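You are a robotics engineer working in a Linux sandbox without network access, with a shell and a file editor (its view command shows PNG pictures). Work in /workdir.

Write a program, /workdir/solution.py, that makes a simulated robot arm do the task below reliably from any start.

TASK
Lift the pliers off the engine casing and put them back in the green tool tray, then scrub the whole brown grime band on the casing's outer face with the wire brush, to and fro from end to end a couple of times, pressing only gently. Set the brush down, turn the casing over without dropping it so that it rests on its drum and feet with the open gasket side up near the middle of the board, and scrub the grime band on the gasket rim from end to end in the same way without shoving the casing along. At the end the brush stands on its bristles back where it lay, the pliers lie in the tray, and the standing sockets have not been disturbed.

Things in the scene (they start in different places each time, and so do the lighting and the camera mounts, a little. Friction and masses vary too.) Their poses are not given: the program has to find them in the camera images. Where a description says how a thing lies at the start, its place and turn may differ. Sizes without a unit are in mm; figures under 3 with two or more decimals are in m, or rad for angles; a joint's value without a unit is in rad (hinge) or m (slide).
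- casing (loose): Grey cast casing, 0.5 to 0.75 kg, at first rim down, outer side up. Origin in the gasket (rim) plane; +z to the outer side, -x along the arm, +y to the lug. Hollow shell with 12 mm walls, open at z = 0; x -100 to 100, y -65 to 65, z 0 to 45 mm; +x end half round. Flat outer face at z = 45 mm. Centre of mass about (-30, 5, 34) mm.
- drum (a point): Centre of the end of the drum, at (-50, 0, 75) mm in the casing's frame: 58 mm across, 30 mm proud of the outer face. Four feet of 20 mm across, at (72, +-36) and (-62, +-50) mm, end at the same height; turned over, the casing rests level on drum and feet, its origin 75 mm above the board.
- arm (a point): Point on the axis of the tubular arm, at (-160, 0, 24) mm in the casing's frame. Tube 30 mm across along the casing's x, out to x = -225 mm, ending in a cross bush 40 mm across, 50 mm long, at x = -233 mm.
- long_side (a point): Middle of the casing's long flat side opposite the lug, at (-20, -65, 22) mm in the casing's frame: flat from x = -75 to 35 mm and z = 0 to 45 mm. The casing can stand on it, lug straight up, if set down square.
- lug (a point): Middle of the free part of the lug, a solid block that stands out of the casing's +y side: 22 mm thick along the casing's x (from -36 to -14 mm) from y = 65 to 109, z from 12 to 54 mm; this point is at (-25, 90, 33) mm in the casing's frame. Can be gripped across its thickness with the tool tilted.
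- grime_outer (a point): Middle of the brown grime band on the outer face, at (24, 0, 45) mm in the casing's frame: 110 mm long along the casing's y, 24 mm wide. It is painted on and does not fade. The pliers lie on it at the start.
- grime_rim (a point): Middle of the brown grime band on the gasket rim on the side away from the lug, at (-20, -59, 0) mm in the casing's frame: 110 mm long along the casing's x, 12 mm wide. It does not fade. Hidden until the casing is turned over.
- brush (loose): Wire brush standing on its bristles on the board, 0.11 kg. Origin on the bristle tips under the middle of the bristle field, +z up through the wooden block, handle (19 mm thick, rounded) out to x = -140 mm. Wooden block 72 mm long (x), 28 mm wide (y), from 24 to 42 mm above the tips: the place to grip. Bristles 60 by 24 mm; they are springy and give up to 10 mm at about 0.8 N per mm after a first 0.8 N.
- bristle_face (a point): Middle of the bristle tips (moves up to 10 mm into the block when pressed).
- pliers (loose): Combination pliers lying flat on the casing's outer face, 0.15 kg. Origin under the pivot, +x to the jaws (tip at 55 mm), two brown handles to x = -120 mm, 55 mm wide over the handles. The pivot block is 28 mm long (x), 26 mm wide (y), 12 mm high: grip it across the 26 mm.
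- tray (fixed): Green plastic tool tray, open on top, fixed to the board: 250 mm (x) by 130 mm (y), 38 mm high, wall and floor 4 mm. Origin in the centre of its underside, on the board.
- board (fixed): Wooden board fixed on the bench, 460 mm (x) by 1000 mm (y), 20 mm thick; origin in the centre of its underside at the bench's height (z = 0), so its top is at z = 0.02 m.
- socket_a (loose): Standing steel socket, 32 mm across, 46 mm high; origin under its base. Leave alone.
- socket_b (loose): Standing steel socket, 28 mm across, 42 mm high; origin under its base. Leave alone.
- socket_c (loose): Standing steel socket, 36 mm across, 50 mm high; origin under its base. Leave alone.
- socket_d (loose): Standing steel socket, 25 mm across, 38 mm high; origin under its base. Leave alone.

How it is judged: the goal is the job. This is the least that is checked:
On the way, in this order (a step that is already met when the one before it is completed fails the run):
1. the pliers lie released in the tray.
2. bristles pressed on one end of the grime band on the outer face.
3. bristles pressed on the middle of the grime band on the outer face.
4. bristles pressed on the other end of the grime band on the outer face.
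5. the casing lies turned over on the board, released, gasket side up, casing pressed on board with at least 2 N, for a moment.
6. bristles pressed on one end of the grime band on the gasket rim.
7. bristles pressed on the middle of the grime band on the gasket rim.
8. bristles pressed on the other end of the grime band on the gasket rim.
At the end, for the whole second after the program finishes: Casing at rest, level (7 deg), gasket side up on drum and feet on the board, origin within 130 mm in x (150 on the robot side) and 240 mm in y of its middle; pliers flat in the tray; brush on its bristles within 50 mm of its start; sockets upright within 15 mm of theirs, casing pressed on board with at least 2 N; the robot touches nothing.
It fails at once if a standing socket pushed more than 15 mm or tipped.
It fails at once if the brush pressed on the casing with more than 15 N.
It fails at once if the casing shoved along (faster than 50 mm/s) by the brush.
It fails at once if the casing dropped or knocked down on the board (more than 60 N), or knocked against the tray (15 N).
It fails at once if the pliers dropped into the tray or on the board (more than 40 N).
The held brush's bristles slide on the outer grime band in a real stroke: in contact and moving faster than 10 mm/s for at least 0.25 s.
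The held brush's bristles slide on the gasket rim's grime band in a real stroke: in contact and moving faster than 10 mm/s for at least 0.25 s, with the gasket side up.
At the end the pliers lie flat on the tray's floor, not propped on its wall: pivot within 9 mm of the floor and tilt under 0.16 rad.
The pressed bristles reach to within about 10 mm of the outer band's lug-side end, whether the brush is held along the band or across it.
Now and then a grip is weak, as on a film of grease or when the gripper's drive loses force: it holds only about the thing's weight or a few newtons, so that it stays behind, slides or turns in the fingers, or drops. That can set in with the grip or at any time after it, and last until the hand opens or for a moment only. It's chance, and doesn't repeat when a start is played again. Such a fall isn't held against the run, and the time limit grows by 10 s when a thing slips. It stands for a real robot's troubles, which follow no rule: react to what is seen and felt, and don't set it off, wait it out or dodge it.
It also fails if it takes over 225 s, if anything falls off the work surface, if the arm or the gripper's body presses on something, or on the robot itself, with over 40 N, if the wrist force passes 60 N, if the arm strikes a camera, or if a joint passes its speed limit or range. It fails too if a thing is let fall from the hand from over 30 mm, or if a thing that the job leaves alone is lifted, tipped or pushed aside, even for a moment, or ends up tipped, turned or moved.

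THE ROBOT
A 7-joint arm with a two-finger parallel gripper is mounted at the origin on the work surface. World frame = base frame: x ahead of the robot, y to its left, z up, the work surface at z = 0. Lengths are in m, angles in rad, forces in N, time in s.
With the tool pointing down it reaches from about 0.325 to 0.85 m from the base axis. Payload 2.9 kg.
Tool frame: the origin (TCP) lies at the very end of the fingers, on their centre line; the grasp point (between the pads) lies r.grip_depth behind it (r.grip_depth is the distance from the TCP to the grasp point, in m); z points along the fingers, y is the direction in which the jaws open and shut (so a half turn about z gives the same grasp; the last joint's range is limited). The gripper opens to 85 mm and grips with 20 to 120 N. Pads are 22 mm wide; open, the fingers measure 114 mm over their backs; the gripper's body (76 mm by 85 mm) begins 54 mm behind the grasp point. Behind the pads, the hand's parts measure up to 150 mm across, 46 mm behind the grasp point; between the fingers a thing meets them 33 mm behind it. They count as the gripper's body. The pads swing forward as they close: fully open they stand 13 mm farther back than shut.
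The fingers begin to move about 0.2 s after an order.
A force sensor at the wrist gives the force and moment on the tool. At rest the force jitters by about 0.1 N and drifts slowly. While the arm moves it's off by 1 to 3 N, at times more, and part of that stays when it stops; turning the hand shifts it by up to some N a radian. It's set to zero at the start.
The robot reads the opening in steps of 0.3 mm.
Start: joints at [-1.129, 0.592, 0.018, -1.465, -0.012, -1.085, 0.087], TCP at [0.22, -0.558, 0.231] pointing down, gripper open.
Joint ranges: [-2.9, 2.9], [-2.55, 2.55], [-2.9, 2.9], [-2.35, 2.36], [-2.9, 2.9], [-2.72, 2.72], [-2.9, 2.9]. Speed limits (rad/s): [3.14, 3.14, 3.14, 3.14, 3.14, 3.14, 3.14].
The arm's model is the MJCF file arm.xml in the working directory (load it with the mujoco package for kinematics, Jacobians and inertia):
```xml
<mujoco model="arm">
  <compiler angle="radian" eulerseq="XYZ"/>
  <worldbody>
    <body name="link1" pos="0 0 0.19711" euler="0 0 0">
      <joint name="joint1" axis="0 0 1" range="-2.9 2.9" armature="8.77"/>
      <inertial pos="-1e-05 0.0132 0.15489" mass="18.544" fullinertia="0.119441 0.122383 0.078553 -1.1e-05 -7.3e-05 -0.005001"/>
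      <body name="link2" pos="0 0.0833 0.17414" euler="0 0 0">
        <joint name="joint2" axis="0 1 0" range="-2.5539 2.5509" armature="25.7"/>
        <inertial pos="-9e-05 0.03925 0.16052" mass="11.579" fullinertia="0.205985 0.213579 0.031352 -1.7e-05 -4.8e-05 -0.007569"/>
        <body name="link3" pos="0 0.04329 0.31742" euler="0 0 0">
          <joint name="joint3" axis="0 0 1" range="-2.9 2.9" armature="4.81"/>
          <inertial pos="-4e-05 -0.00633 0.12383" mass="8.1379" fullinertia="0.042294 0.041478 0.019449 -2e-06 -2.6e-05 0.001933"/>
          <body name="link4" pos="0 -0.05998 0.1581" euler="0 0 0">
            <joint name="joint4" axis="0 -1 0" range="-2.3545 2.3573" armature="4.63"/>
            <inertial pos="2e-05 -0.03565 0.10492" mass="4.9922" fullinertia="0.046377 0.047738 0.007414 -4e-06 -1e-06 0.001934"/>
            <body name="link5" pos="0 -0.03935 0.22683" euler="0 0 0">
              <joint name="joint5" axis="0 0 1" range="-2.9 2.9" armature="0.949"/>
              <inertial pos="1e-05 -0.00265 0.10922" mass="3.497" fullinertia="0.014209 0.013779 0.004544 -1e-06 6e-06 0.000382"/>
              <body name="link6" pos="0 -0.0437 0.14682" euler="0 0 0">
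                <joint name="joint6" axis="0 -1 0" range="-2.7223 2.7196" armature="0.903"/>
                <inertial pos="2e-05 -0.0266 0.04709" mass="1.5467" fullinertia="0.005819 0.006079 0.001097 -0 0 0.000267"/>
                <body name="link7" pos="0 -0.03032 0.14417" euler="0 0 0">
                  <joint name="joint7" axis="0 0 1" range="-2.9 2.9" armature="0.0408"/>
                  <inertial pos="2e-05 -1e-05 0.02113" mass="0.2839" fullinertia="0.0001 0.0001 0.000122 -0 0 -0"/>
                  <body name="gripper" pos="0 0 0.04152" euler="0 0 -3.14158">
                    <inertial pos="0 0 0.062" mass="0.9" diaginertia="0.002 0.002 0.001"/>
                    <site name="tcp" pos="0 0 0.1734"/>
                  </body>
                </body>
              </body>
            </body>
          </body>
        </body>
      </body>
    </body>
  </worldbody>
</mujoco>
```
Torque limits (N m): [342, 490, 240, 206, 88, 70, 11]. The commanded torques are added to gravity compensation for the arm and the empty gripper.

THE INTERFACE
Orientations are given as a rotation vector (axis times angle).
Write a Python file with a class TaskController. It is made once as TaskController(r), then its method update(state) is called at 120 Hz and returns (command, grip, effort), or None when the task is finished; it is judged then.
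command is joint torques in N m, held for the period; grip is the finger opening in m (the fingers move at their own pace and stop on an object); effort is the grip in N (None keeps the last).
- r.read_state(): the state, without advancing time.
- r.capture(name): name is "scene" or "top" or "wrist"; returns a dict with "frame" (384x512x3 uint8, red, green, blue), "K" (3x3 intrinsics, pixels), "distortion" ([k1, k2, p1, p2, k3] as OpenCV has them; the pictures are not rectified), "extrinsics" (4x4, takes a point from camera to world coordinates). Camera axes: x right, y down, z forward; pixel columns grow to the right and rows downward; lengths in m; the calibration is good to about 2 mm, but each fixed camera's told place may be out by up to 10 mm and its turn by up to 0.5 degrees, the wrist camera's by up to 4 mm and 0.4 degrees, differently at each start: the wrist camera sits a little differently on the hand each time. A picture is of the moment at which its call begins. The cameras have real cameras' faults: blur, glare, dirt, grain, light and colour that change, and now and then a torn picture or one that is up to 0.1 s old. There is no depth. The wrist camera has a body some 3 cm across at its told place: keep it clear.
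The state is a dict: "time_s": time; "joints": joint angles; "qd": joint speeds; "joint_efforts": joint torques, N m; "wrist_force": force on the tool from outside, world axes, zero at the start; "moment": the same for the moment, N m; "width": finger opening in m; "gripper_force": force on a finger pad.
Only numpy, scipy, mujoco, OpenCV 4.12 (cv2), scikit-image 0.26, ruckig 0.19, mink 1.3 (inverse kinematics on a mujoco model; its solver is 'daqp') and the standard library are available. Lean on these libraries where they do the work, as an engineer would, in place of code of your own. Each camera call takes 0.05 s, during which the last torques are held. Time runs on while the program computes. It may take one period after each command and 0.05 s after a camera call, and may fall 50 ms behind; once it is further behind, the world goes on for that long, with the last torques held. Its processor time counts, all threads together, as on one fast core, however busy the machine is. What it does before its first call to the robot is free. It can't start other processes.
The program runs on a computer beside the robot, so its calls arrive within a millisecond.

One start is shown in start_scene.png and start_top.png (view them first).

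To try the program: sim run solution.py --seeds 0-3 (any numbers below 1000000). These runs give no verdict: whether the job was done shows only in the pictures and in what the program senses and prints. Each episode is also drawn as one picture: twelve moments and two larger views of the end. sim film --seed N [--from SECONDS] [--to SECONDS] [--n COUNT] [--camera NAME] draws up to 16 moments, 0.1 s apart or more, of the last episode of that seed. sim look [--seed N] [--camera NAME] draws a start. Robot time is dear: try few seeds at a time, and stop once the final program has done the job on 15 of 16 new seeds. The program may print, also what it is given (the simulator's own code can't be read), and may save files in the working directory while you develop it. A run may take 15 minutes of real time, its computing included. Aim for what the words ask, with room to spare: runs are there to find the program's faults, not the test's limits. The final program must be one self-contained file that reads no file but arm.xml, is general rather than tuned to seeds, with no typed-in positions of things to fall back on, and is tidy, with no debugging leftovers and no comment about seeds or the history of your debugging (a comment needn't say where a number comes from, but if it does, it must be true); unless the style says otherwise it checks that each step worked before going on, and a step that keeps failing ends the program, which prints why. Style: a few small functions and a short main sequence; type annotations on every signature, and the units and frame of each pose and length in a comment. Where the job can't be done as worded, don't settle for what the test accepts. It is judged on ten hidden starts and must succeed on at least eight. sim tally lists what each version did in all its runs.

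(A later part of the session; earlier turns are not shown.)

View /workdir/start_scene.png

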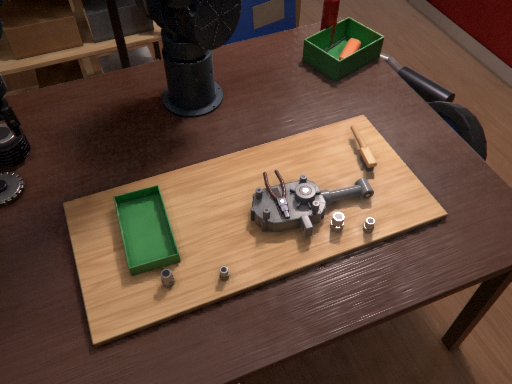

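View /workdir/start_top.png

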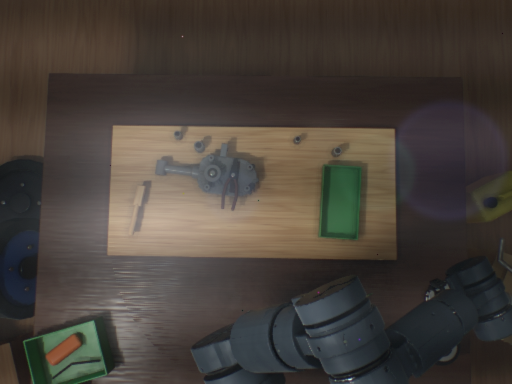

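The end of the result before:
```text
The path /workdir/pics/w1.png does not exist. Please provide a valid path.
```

```bash
cd /workdir; cat > dev/fr.py <<'E'
import sys,glob,pickle,numpy as np
sys.path.insert(0,'dev');from probe1 import *
log,pics=pickle.load(open(glob.glob('data/p1_*')[0],'rb'));g=lambda k:np.array([l[k] for l in log])
v=g('qd');r=g('tau')-g('ff');G=[]
for q in g('joints'):
    D.qpos[:]=q;D.qvel[:]=0;mujoco.mj_forward(M,D);G.append(D.qfrc_bias.copy())
G=np.array(G)
for j in range(7):
    m=abs(v[:,j])>.02
    if m.sum()<20: print(j,'still',abs(r[:,j]).max(), abs(G[:,j]).mean());continue
    s=np.sign(v[m,j]);A=np.c_[s,v[m,j],np.ones(m.sum())];c=np.linalg.lstsq(A,r[m,j])[0]
    A2=np.c_[A,s*abs(G[m,j])];c2=np.linalg.lstsq(A2,r[m,j])[0]
    print(j,c,np.std(A@c-r[m,j]),c2,np.std(A2@c2-r[m,j]),abs(G[m,j]).min(),abs(G[m,j]).max())
print(v[-100:].std(0),g('joints')[-100:].std(0)*1e3)
for p in pics[6::3]:
    x,R,_=fk(p['q']);T=np.eye(4);T[:3,:3]=R;T[:3,3]=x;print((np.linalg.inv(T)@p['extrinsics'])[:3].ravel())
t=g('time_s');i=np.argmax(np.all(g('tau')[100:]==0,axis=1))+100
print((g('joint_efforts')-G)[i-2:i+6], g('tau')[i-2])
w=g('width');k=np.where((w<.084)&(w>.03))[0];print(t[k[-1]]-t[k[0]])
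E
python dev/fr.py
cat > dev/probe2.py <<'E'
import numpy as np, pickle
class TaskController:
    def __init__(s,r): s.r=r
    def update(s,st):
        d={n:[s.r.capture(n) for i in range(3)] for n in('scene','top','wrist')}
        k='%06d'%(abs(d['top'][0]['extrinsics'][0,3])*1e6);print(k)
        pickle.dump((st,d),open(f'data/s_{k}.pkl','wb'))
E
sim run dev/probe2.py --seeds 0-15 | grep -v -e peaks -e printed | paste - -
```

```text
0 [23.7557 15.9591  0.0794] 1.9540707042090588 [23.7557 15.9591  0.0794  0.    ] 1.9540707042090588 0.0 0.0
1 [46.7151  5.4581 -0.1214] 3.9744507261458053 [45.2882  6.0656 -0.13    0.0166] 3.9730468353237036 64.63245103866737 90.57364450074334
2 still 18.225850630524207 7.350384000355065
3 [16.8671  8.8256  0.0727] 1.0917944371411261 [13.5679  8.6026  0.0682  0.1462] 1.0799445734799908 20.840177246818286 24.833218206856266
4 [ 5.9267 -6.1276  0.0008] 0.3288634398683856 [ 6.0247 -6.0365 -0.0022 -0.0588] 0.32883260237419765 1.5752403578870342 1.8758005686492523
5 [ 7.0841  1.9119 -0.013 ] 0.38314288415940306 [ 6.984   0.8992 -0.0041 21.33  ] 0.25713643800916497 1.3533253149233815e-06 0.05975718211784731
6 [0.8248 0.3365 0.0003] 0.03578076884483205 [    0.8146     0.3402     0.0007 73927.5818] 0.03436703610394132 1.1583608204579487e-11 6.591169158902399e-07
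[0.0007 0.0006 0.0006 0.0007 0.0006 0.0006 0.0006] [0.0123 0.0106 0.0126 0.0118 0.0123 0.0122 0.0116]
[-0.0001 -0.9656 -0.26    0.0672  1.     -0.0003  0.0006  0.0195 -0.0006 -0.26    0.9656 -0.1439]
[-0.0001 -0.9656 -0.26    0.0672  1.     -0.0003  0.0006  0.0195 -0.0006 -0.26    0.9656 -0.1438]
[-0.0008 -0.9657 -0.2597  0.0673  1.     -0.0011  0.0007  0.02   -0.001  -0.2597  0.9657 -0.144 ]
[-0.     -0.9656 -0.2602  0.0672  1.     -0.0002  0.0007  0.0196 -0.0007 -0.2602  0.9656 -0.1438]
[ 0.0007 -0.9653 -0.2611  0.0669  1.      0.0004  0.0009  0.0196 -0.0008 -0.2611  0.9653 -0.1439]
[-0.0012 -0.9654 -0.2607  0.0673  1.     -0.0014  0.0004  0.0197 -0.0007 -0.2607  0.9654 -0.1437]
[ 0.0004 -0.9662 -0.258   0.0679  1.     -0.      0.0017  0.0199 -0.0016 -0.258   0.9661 -0.1442]
[-0.0002 -0.9656 -0.26    0.0672  1.     -0.0003  0.0006  0.0196 -0.0006 -0.26    0.9656 -0.1438]
[[ 11.7008  35.113   15.1073 -14.8652   0.1568   6.6174   0.2029]
 [ 12.0065  36.4006  15.1633 -15.1559   0.2338   6.5907   0.1444]
 [ 12.3304  35.7811  15.0857 -14.5698   0.2828   6.5734   0.1714]
 [  0.055    0.0489   0.0248   0.0232  -0.0198   0.042   -0.0226]
 [  0.0183   0.0944   0.028   -0.0625  -0.0292  -0.0508   0.0249]
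 [  0.033   -0.0228  -0.0047  -0.0485   0.0225  -0.0534  -0.0358]
 [  0.0418  -0.0021   0.0241  -0.0219  -0.0228   0.0602   0.0063]
 [ -0.0014   0.0258  -0.0488   0.025   -0.0679  -0.0421   0.0047]] [ 12.0106  36.3705  15.1404 -15.1877   0.261    6.5853   0.1637]
0.3667000000000016
seed 0: ran (1.75 s)	    411656
seed 1: ran (1.75 s)	    406068
seed 2: ran (1.75 s)	    407394
seed 3: ran (1.75 s)	    435833
seed 4: ran (1.75 s)	    423578
seed 5: ran (1.75 s)	    411984
seed 6: ran (1.75 s)	    402026
seed 7: ran (1.75 s)	    389925
seed 8: ran (1.75 s)	    408028
seed 9: ran (1.75 s)	    425416
seed 10: ran (1.75 s)	    404796
seed 11: ran (1.75 s)	    417316
seed 12: ran (1.75 s)	    414350
seed 13: ran (1.75 s)	    432167
seed 14: ran (1.75 s)	    436778
seed 15: ran (1.75 s)	    440027
16 run
```

```bash
cd /workdir; i=0; for k in 411656 406068 407394 435833 423578 411984 402026 389925 408028 425416 404796 417316 414350 432167 436778 440027; do mv data/s_$k.pkl data/s$i.pkl; i=$((i+1)); done
cat > dev/v1.py <<'E'
import sys,pickle,numpy as np,cv2
sys.path.insert(0,'dev');from probe1 import *
def rect(c,img,z):
    X,Y=np.meshgrid(np.arange(.83,.27,-.003),np.arange(.58,-.58,-.003),indexing='ij');P=np.stack([X,Y,X*0+z],-1)
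    E=c['extrinsics'];p=(P-E[:3,3])@E[:3,:3];u=p[...,:2]/p[...,2:];u=u*(1+c['distortion'][0]*(u**2).sum(-1,keepdims=True));u=u*np.diag(c['K'])[:2]+c['K'][:2,2]
    return cv2.remap(img,u.astype('f4'),None,1)
rows=[]
for s in range(16):
    st,d=pickle.load(open(f'data/s{s}.pkl','rb'))
    x,R,_=fk(st['joints']);T=np.eye(4);T[:3,:3]=R;T[:3,3]=x;print((np.linalg.inv(T)@d['wrist'][0]['extrinsics'])[:3,2:].T.ravel(),d['wrist'][0]['K'][0],st['joints'])
    rows.append(np.hstack([rect(d[n][0],np.median([c['frame'] for c in d[n]],0).astype('u1'),.02) for n in('top','scene')]))
cv2.imwrite('pics/m.png',np.hstack([np.vstack(rows[:8]),np.vstack(rows[8:])])[...,::-1])
E
python dev/v1.py
```

View /workdir/pics/m.png

```text
[-0.2599  0.0006  0.9656  0.0672  0.0195 -0.1439] [337.7067   0.     253.1533] [-1.1295  0.6018  0.02   -1.4714 -0.0105 -1.0849  0.0872]
[-0.2599  0.0006  0.9656  0.0672  0.0195 -0.1439] [337.7067   0.     253.1533] [-1.1294  0.6018  0.0199 -1.4714 -0.0105 -1.0849  0.0872]
[-0.26    0.0006  0.9656  0.0672  0.0195 -0.1439] [337.7067   0.     253.1533] [-1.1294  0.6018  0.02   -1.4714 -0.0105 -1.0848  0.0872]
[-0.2599  0.0006  0.9656  0.0672  0.0195 -0.1439] [337.7067   0.     253.1533] [-1.1294  0.6018  0.0199 -1.4714 -0.0105 -1.0849  0.0872]
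[-0.2599  0.0006  0.9656  0.0672  0.0195 -0.1439] [337.7067   0.     253.1533] [-1.1294  0.6018  0.02   -1.4714 -0.0105 -1.0849  0.0872]
[-0.2599  0.0006  0.9656  0.0672  0.0195 -0.1439] [337.7067   0.     253.1533] [-1.1294  0.6018  0.0199 -1.4714 -0.0105 -1.0849  0.0872]
[-0.26    0.0006  0.9656  0.0672  0.0195 -0.1439] [337.7067   0.     253.1533] [-1.1295  0.6018  0.0199 -1.4714 -0.0105 -1.0848  0.0872]
[-0.2599  0.0006  0.9656  0.0672  0.0195 -0.1439] [337.7067   0.     253.1533] [-1.1294  0.6018  0.0199 -1.4714 -0.0105 -1.0849  0.0872]
[-0.26    0.0006  0.9656  0.0672  0.0195 -0.1439] [337.7067   0.     253.1533] [-1.1294  0.6018  0.0199 -1.4714 -0.0105 -1.0848  0.0872]
[-0.26    0.0006  0.9656  0.0672  0.0195 -0.1439] [337.7067   0.     253.1533] [-1.1294  0.6018  0.02   -1.4714 -0.0105 -1.0848  0.0872]
[-0.2599  0.0006  0.9656  0.0672  0.0195 -0.1439] [337.7067   0.     253.1533] [-1.1294  0.6018  0.0199 -1.4714 -0.0105 -1.0849  0.0872]
[-0.2599  0.0006  0.9656  0.0672  0.0195 -0.1439] [337.7067   0.     253.1533] [-1.1294  0.6018  0.0199 -1.4714 -0.0105 -1.0848  0.0872]
[-0.2599  0.0006  0.9656  0.0672  0.0195 -0.1439] [337.7067   0.     253.1533] [-1.1294  0.6018  0.0199 -1.4714 -0.0105 -1.0849  0.0872]
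[-0.2599  0.0006  0.9656  0.0672  0.0195 -0.1439] [337.7067   0.     253.1533] [-1.1294  0.6018  0.02   -1.4714 -0.0105 -1.0849  0.0872]
[-0.2599  0.0006  0.9656  0.0672  0.0195 -0.1439] [337.7067   0.     253.1533] [-1.1295  0.6018  0.0199 -1.4714 -0.0105 -1.0849  0.0872]
[-0.2599  0.0006  0.9656  0.0672  0.0195 -0.1439] [337.7067   0.     253.1533] [-1.1295  0.6018  0.0199 -1.4714 -0.0105 -1.0849  0.0872]
```

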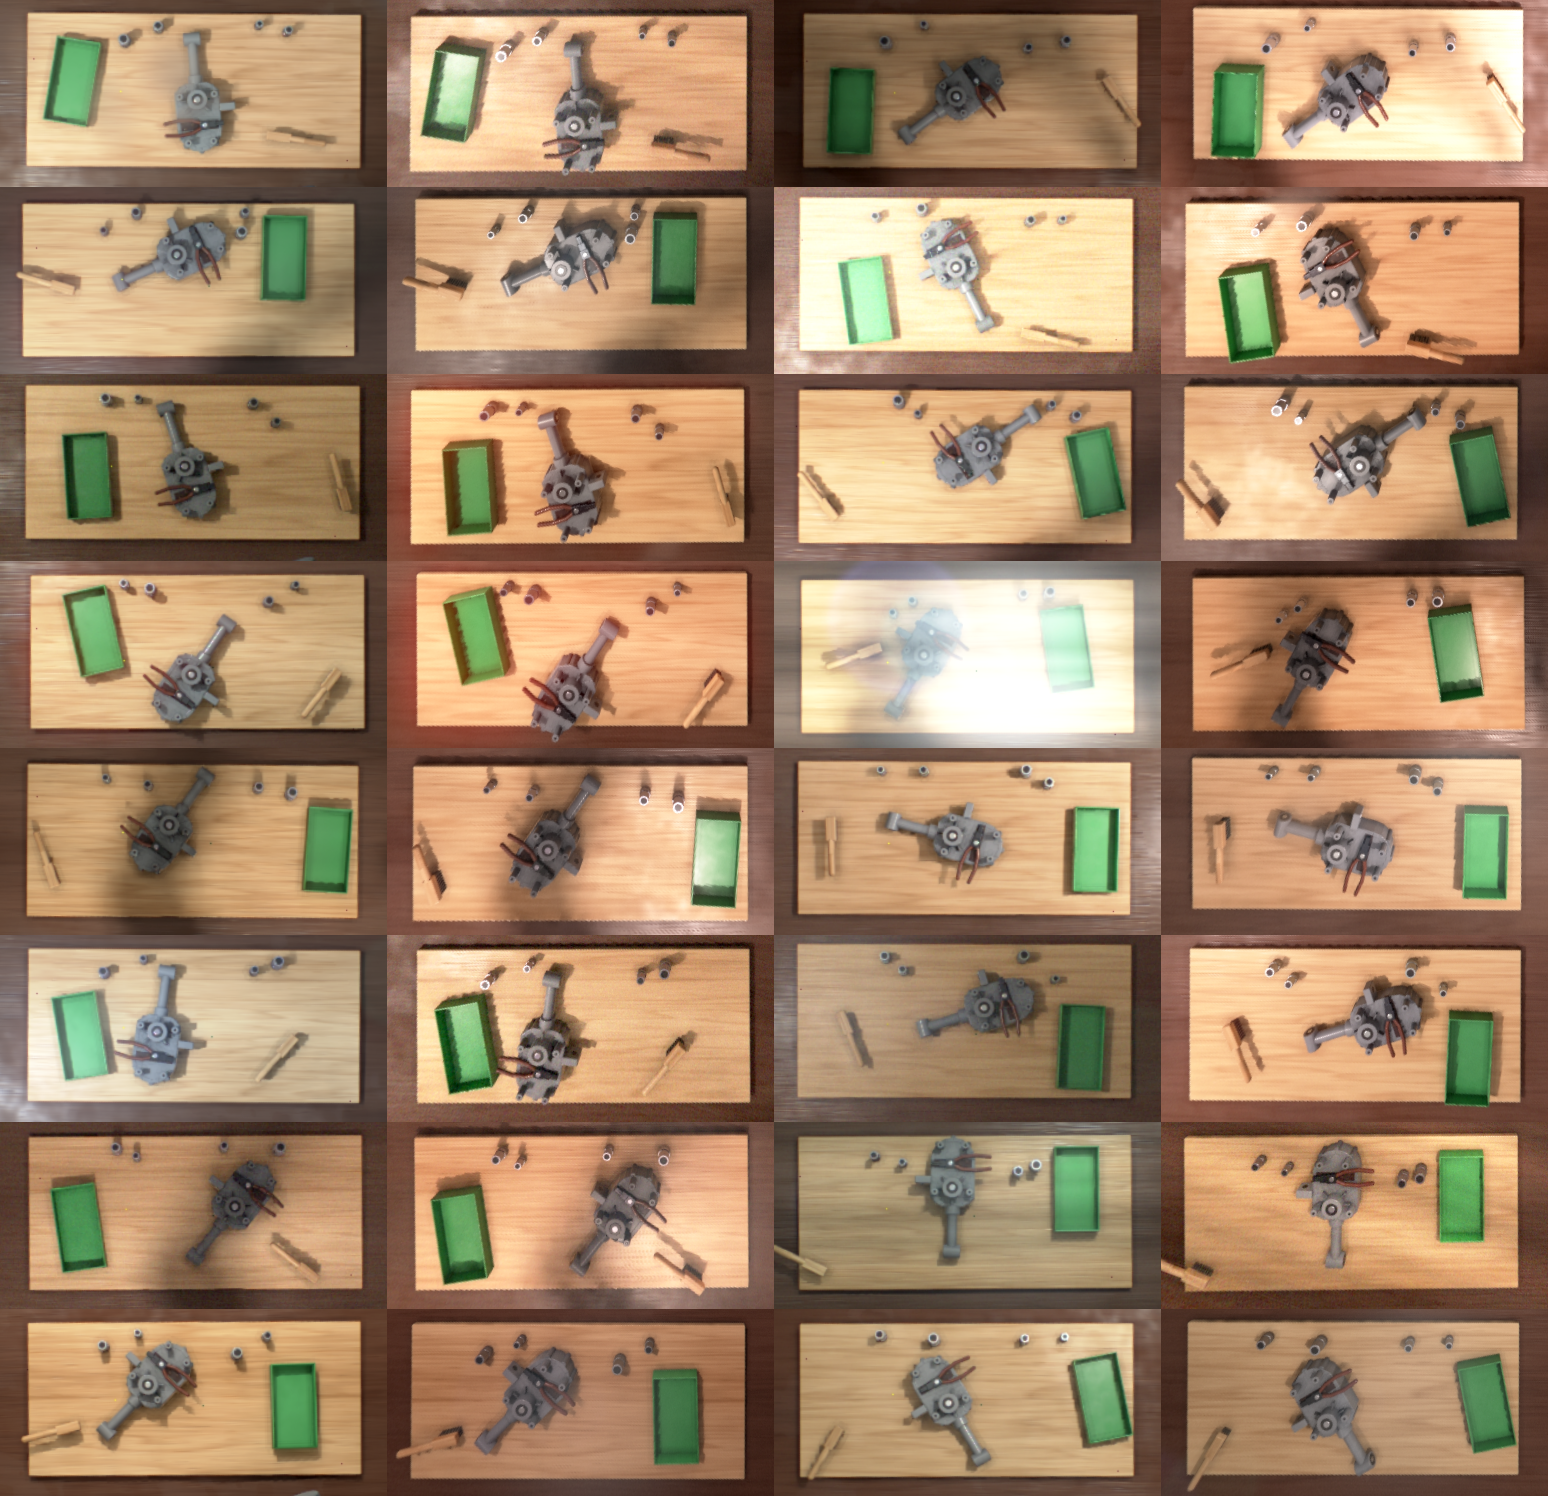

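```bash
cd /workdir; mkdir -p src; cat > src/00_head.py <<'E'
"""Put the pliers away, scrub the casing's outer face, turn the casing over and scrub its gasket rim.

Units are m, rad, s and N. Positions are in the world frame unless a comment names another frame.
A Frame is a 4x4 matrix from a thing's own frame to the world. A Pose is the TCP's
(x, y, z, yaw, pitch, roll) in the world; with zero pitch and roll the tool points straight down.
Everything that takes robot time is a generator that yields once per control period.
"""
from collections import deque
from collections.abc import Callable, Generator, Iterator, Sequence
from itertools import product
from typing import Any, NamedTuple

import cv2
import mink
import mujoco
import numpy as np
import ruckig
from scipy.interpolate import CubicSpline
from scipy.spatial import cKDTree
from scipy.spatial.transform import Rotation

cv2.setNumThreads(1)

Array = Frame = Pose = np.ndarray
Steps = Generator[None, None, Any]

DT = 1 / 120  # s, control period
BOARD_Z = 0.02  # m, world height of the board's top
UP = np.array([0.0, 0, 1, 0, 0, 0])  # 1 m upward, as a change of Pose


class Setback(Exception):
    """A step did not work; it may be tried again after a fresh look."""


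# ---------------------------------------------------------------- frames

def frame(xyz: Sequence[float] = (0, 0, 0), yaw: float = 0, pitch: float = 0, roll: float = 0) -> Frame:
    """Frame at xyz (m), turned about z, then y, then x (rad)."""
    out = np.eye(4)
    out[:3, :3] = Rotation.from_euler("ZYX", [yaw, pitch, roll]).as_matrix()
    out[:3, 3] = xyz
    return out


def apply(where: Frame, points: Array) -> Array:
    """Points (m) given in the frame `where`, expressed in its parent frame."""
    return np.asarray(points) @ where[:3, :3].T + where[:3, 3]


def wrap(angle: float) -> float:
    return (angle + np.pi) % (2 * np.pi) - np.pi


def heading(where: Frame) -> float:
    """Direction (rad) of a frame's x axis in the world's xy plane."""
    return float(np.arctan2(where[1, 0], where[0, 0]))


def tool_frame(pose: Pose) -> Frame:
    return frame(pose[:3], pose[3], pose[4], pose[5] + np.pi)


def neutral_yaw(point: Array) -> float:
    """Tool yaw (rad) that centres the last joint when the tool points down at a world point (m)."""
    return float(np.arctan2(point[1], point[0]) + 0.08)


def tool_pose(where: Frame) -> Pose:
    """Pose of a tool frame, with the yaw taken within half a turn of the last joint's centre."""
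    yaw, pitch, roll = Rotation.from_matrix(where[:3, :3]).as_euler("ZYX")
    neutral = neutral_yaw(where[:3, 3])
    return np.r_[where[:3, 3], neutral + wrap(yaw - neutral), pitch, wrap(roll - np.pi)]


def line(start: Pose, end: Pose) -> Array:
    """Poses on the straight way from start to end, at most 40 mm or 0.2 rad apart."""
    steps = max(np.linalg.norm(end[:3] - start[:3]) / 0.04, np.abs(end[3:] - start[3:]).max() / 0.2)
    return np.linspace(start, end, int(steps) + 4)


E
cat > src/30_arm.py <<'E'
# ---------------------------------------------------------------- arm

class Kinematics:
    """The arm's model. Joint 3 is kept at zero, so that a tool pose has one posture."""

    def __init__(self) -> None:
        self.model = mujoco.MjModel.from_xml_path("arm.xml")
        self.model.opt.gravity[:] = 0  # the robot compensates gravity itself
        self.data = mujoco.MjData(self.model)
        self.config = mink.Configuration(self.model)
        self.reach = mink.FrameTask("tcp", "site", position_cost=1.0, orientation_cost=0.3)
        self.posture = mink.PostureTask(self.model, cost=np.eye(7)[2] * 0.1)
        self.posture.set_target(np.zeros(7))

    def forward(self, joints: Array) -> Frame:
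        self.config.update(joints)
        return self.config.get_transform_frame_to_world("tcp", "site").as_matrix()

    def solve(self, poses: Array, joints: Array) -> Array | None:
        """Joint angles along closely spaced poses, or None if the arm cannot follow them."""
        self.config.update(joints)
        path = [joints]
        for pose in poses[1:]:
            self.reach.set_target(mink.SE3.from_matrix(tool_frame(pose)))
            for _ in range(10):
                step = mink.solve_ik(self.config, [self.reach, self.posture], 1.0, "daqp", 1e-6, limits=[])
                self.config.integrate_inplace(step, 1.0)
                if np.abs(step).max() < 3e-3:
                    break
            else:
                return None
            angles = self.config.q
            if (np.abs(angles) > self.model.jnt_range[:, 1] - 0.05).any() or np.abs(angles - path[-1]).max() > 0.7:
                return None
            path.append(angles)
        return np.array(path)

    def dynamics(self, joints: Array, speeds: Array) -> tuple[Array, Array]:
        """Mass matrix (kg m^2) and the torques (N m) that the speeds call for."""
        self.data.qpos[:], self.data.qvel[:] = joints, speeds
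        mujoco.mj_forward(self.model, self.data)
        mass = np.zeros((7, 7))
        for row, unit in zip(mass, np.eye(7)):
            mujoco.mj_mulM(self.model, self.data, row, unit)
        return mass, self.data.qfrc_bias


class Arm:
    """Joint servo with friction feed-forward, and the moves made with it."""

    BANDWIDTH = np.array([30.0, 30, 35, 35, 42, 42, 50])  # rad/s
    VISCOUS = np.array([16.0, 12, 8, 8.8, 2, 2, 0.33])  # N m s/rad
    MAX_TORQUE = np.array([200.0, 300, 140, 120, 50, 40, 8])  # N m

    def __init__(self, state: dict) -> None:
        self.kin = Kinematics()
        self.state = state
        self.joints, self.speeds, self.accels = np.array(state["joints"]), np.zeros(7), np.zeros(7)
        self.pose = tool_pose(self.kin.forward(self.joints))  # as commanded
        self.coulomb = np.array([22.0, 42, 16, 16, 5.5, 6.5, 0.8])  # N m, adapted while moving
        self.integral = np.zeros(7)  # N m
        self.parked = False
        self.opening, self.effort = 0.085, 40.0  # m, N
        self.wrenches: deque[Array] = deque([np.zeros(6)], maxlen=60)

    def sense(self, state: dict) -> None:
        self.state = state
        self.wrenches.append(np.r_[state["wrist_force"], state["moment"]])

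    def wrench(self, samples: int = 6) -> Array:
        """Mean force (N) and moment (N m) on the tool over the last samples, in world axes."""
        return np.mean(list(self.wrenches)[-samples:], axis=0)

    def tool(self) -> Frame:
        """The tool frame as measured."""
        return self.kin.forward(self.state["joints"])

    def torques(self) -> Array:
        if self.parked:
            return np.zeros(7)
        mass, bias = self.kin.dynamics(self.state["joints"], self.speeds)
        error, root = self.joints - self.state["joints"], np.sqrt(self.BANDWIDTH)
        spring = self.BANDWIDTH * (mass @ (self.BANDWIDTH * error))
        damper = 1.6 * root * (mass @ (root * (self.speeds - self.state["qd"])))
        sliding = np.tanh((self.speeds + DT * self.accels) / 0.002)
        self.integral += 6 * DT * spring
        learnt = 1.0 * DT * sliding * self.integral * (np.abs(self.speeds) > 0.02)
        self.coulomb += learnt
        self.integral -= sliding * learnt
        friction = self.coulomb * sliding + self.VISCOUS * self.speeds
        total = mass @ self.accels + bias + friction + spring + damper + self.integral
        return np.clip(total, -self.MAX_TORQUE, self.MAX_TORQUE)

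    def wait(self, seconds: float) -> Steps:
        for _ in range(round(seconds / DT)):
            yield

    def park(self) -> Steps:
        """Leave the arm to its joints' friction, which holds it however long the program computes."""
        yield from self.wait(0.15)
        self.parked = True
        self.integral[:] = 0
        yield

    def follow(self, poses: Array, speed: float = 0.45, turn: float = 2.0,
               stop: Callable[[], bool] | None = None) -> Steps:
        """Move along poses at up to `speed` (m/s) and `turn` (rad/s a joint). True if `stop` ended it."""
        path = self.kin.solve(poses, self.joints)
        if path is None:
            raise Setback(f"the arm cannot reach {np.round(poses[-1], 2)}")
        knots = np.linspace(0, 1, len(path))
        curve = CubicSpline(knots, path)
        length = np.linalg.norm(np.diff(poses[:, :3], axis=0), axis=1).max() / knots[1] + 1e-4
        sweep = np.abs(curve(knots, 1)).max() + 1e-4
        clock, now, after = ruckig.Ruckig(1, DT), ruckig.InputParameter(1), ruckig.OutputParameter(1)
        now.target_position, now.max_velocity = [1.0], [min(speed / length, turn / sweep)]
        accel = min(1.0 / length, 2.5 * turn / sweep)
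        now.max_acceleration, now.max_jerk = [accel], [6 * accel]
        self.parked = stopped = False
        result = ruckig.Result.Working
        while result == ruckig.Result.Working:
            if stop and not stopped and stop():
                stopped = True
                now.control_interface = ruckig.ControlInterface.Velocity
                now.max_acceleration, now.max_jerk = [2 * accel], [60 * accel]
            result = clock.update(now, after)
            after.pass_to_input(now)
            at, rate, gain = after.new_position[0], after.new_velocity[0], after.new_acceleration[0]
            self.joints, self.speeds = curve(at), curve(at, 1) * rate
            self.accels = curve(at, 1) * gain + curve(at, 2) * rate**2
            yield
        self.speeds, self.accels = np.zeros(7), np.zeros(7)
        self.pose = CubicSpline(knots, poses)(at)
        return stopped

    def move(self, goal: Pose, speed: float = 0.45, turn: float = 2.0,
             stop: Callable[[], bool] | None = None) -> Steps:
        return (yield from self.follow(line(self.pose, goal), speed, turn, stop))


E
cat > dev/p3_tail.py <<'E'
import pickle
class TaskController:
    def __init__(s,r):
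        s.r=r;s.arm=Arm(r.read_state());s.g=s.main();s.log=[];s.pics=[]
    def snap(s,n):
        yield from s.arm.park()
        cs=[s.r.capture(n) for i in range(3)];s.pics.append((n,cs))
    def main(s):
        a=s.arm
        yield from s.snap('top');yield from s.snap('scene')
        k=int(s.pics[0][1][0]['extrinsics'][0,3]*1e6);seed=[411656,406068,407394,435833,423578,411984,402026,389925,408028,425416,404796,417316,414350,432167,436778,440027].index(k)
        P=[[.55,-.25,.33,-1.57,0,0],[.56,0,.40,0,0,0],[.55,.25,.33,1.57,0,0]]
        if seed==12:
            P+=[[.56,.38,.13,1.57,0,0],[.56,.34,.12,1.57,-.7,0],[.56,.36,.10,-1.57,.6,0],[.55,.41,.13,0,0,0],[.54,.04,.2,0,0,0],[.54,-.03,.13,0,0,0],[.56,-.03,.14,1.57,0,0],[.54,0.02,.14,-1.57,0,0],[.54,-.05,.16,-1.57,.5,0],[.60,0,.16,0,.5,0],[.50,0,.16,2.7,.4,0],[.56,.09,.17,1.57,.5,0]]
        for p in P:
            yield from a.move(np.array(p));yield from s.snap('wrist')
        if seed in(12,1):
            p=a.pose
            for d in ([.1,0],[0,0],[0,.1],[0,0]): yield from a.move(p+np.r_[d,0,0,0,0],.07)
            yield from a.wait(.4);yield from a.move(p-.01*UP,.008);yield from a.wait(.5)
        print(a.coulomb)
        pickle.dump((s.log,s.pics),open(f'data/v{seed}.pkl','wb'))
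    def update(s,st):
        a=s.arm;a.sense(st)
        try: next(s.g)
        except StopIteration: return None
        tau=a.torques();s.log.append(dict(st,qr=a.joints,tau=tau,I=a.integral.copy()))
        return tau,a.opening,a.effort
E
cat src/00_head.py src/30_arm.py dev/p3_tail.py > dev/probe3.py; sim run dev/probe3.py --seeds 12
cat > dev/an3.py <<'E'
from an1 import *
log,pics=pickle.load(open(f'data/v{sys.argv[1]}.pkl','rb'));g=lambda k:np.array([l[k] for l in log])
plot([('qe',g('qr')-g('joints')),('xe',[fk(l['qr'])[0]-fk(l['joints'])[0] for l in log]),('tau',g('tau')),('I',g('I')),('v',g('qd')),('F',g('wrist_force')),('Mo',g('moment'))],g('time_s'),f'pics/pl0.png')
ims=[np.median([c['frame'] for c in p[1]],0).astype('u1')[...,::-1] for p in pics[2:]]
cv2.imwrite(f'pics/w0.png',np.vstack([np.hstack(ims[i:i+3]) for i in range(0,len(ims),3)]))
E
python dev/an3.py 12
```

View /workdir/pics/pl0.png

View /workdir/pics/w0.png

```text
seed 12: stopped at 25.89 s: the program stopped with an error, or used up its computing time (25.89 s)
  peaks (forces smoothed over 0.04 s; joint_speed as a share of its limit): {'wrist_N': 5.34, 'joint_speed': 0.63}
  printed:
    Traceback (most recent call last):
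      File "/workdir/dev/probe3.py", line 246, in update
        try: next(s.g)
             ~~~~^^^^^
      File "/workdir/dev/probe3.py", line 237, in main
        yield from a.move(np.array(p));yield from s.snap('wrist')
        ^^^^^^^^^^^^^^^^^^^^^^^^^^^^^^
      File "/workdir/dev/probe3.py", line 219, in move
        return (yield from self.follow(line(self.pose, goal), speed, turn, stop))
                ^^^^^^^^^^^^^^^^^^^^^^^^^^^^^^^^^^^^^^^^^^^^^^^^^^^^^^^^^^^^^^^^
      File "/workdir/dev/probe3.py", line 191, in follow
        raise Setback(f"the arm cannot reach {np.round(poses[-1], 2)}")
    program.Setback: the arm cannot reach [0.5  0.   0.16 2.7  0.4  0.  ]
seed 12 drawn, picture: /workdir/pics/film_20_12.png
1 run
Traceback (most recent call last):
  File "/workdir/dev/an3.py", line 2, in <module>
    log,pics=pickle.load(open(f'data/v{sys.argv[1]}.pkl','rb'));g=lambda k:np.array([l[k] for l in log])
                         ~~~~^^^^^^^^^^^^^^^^^^^^^^^^^^^^^^^^^
FileNotFoundError: [Errno 2] No such file or directory: 'data/v12.pkl'
```

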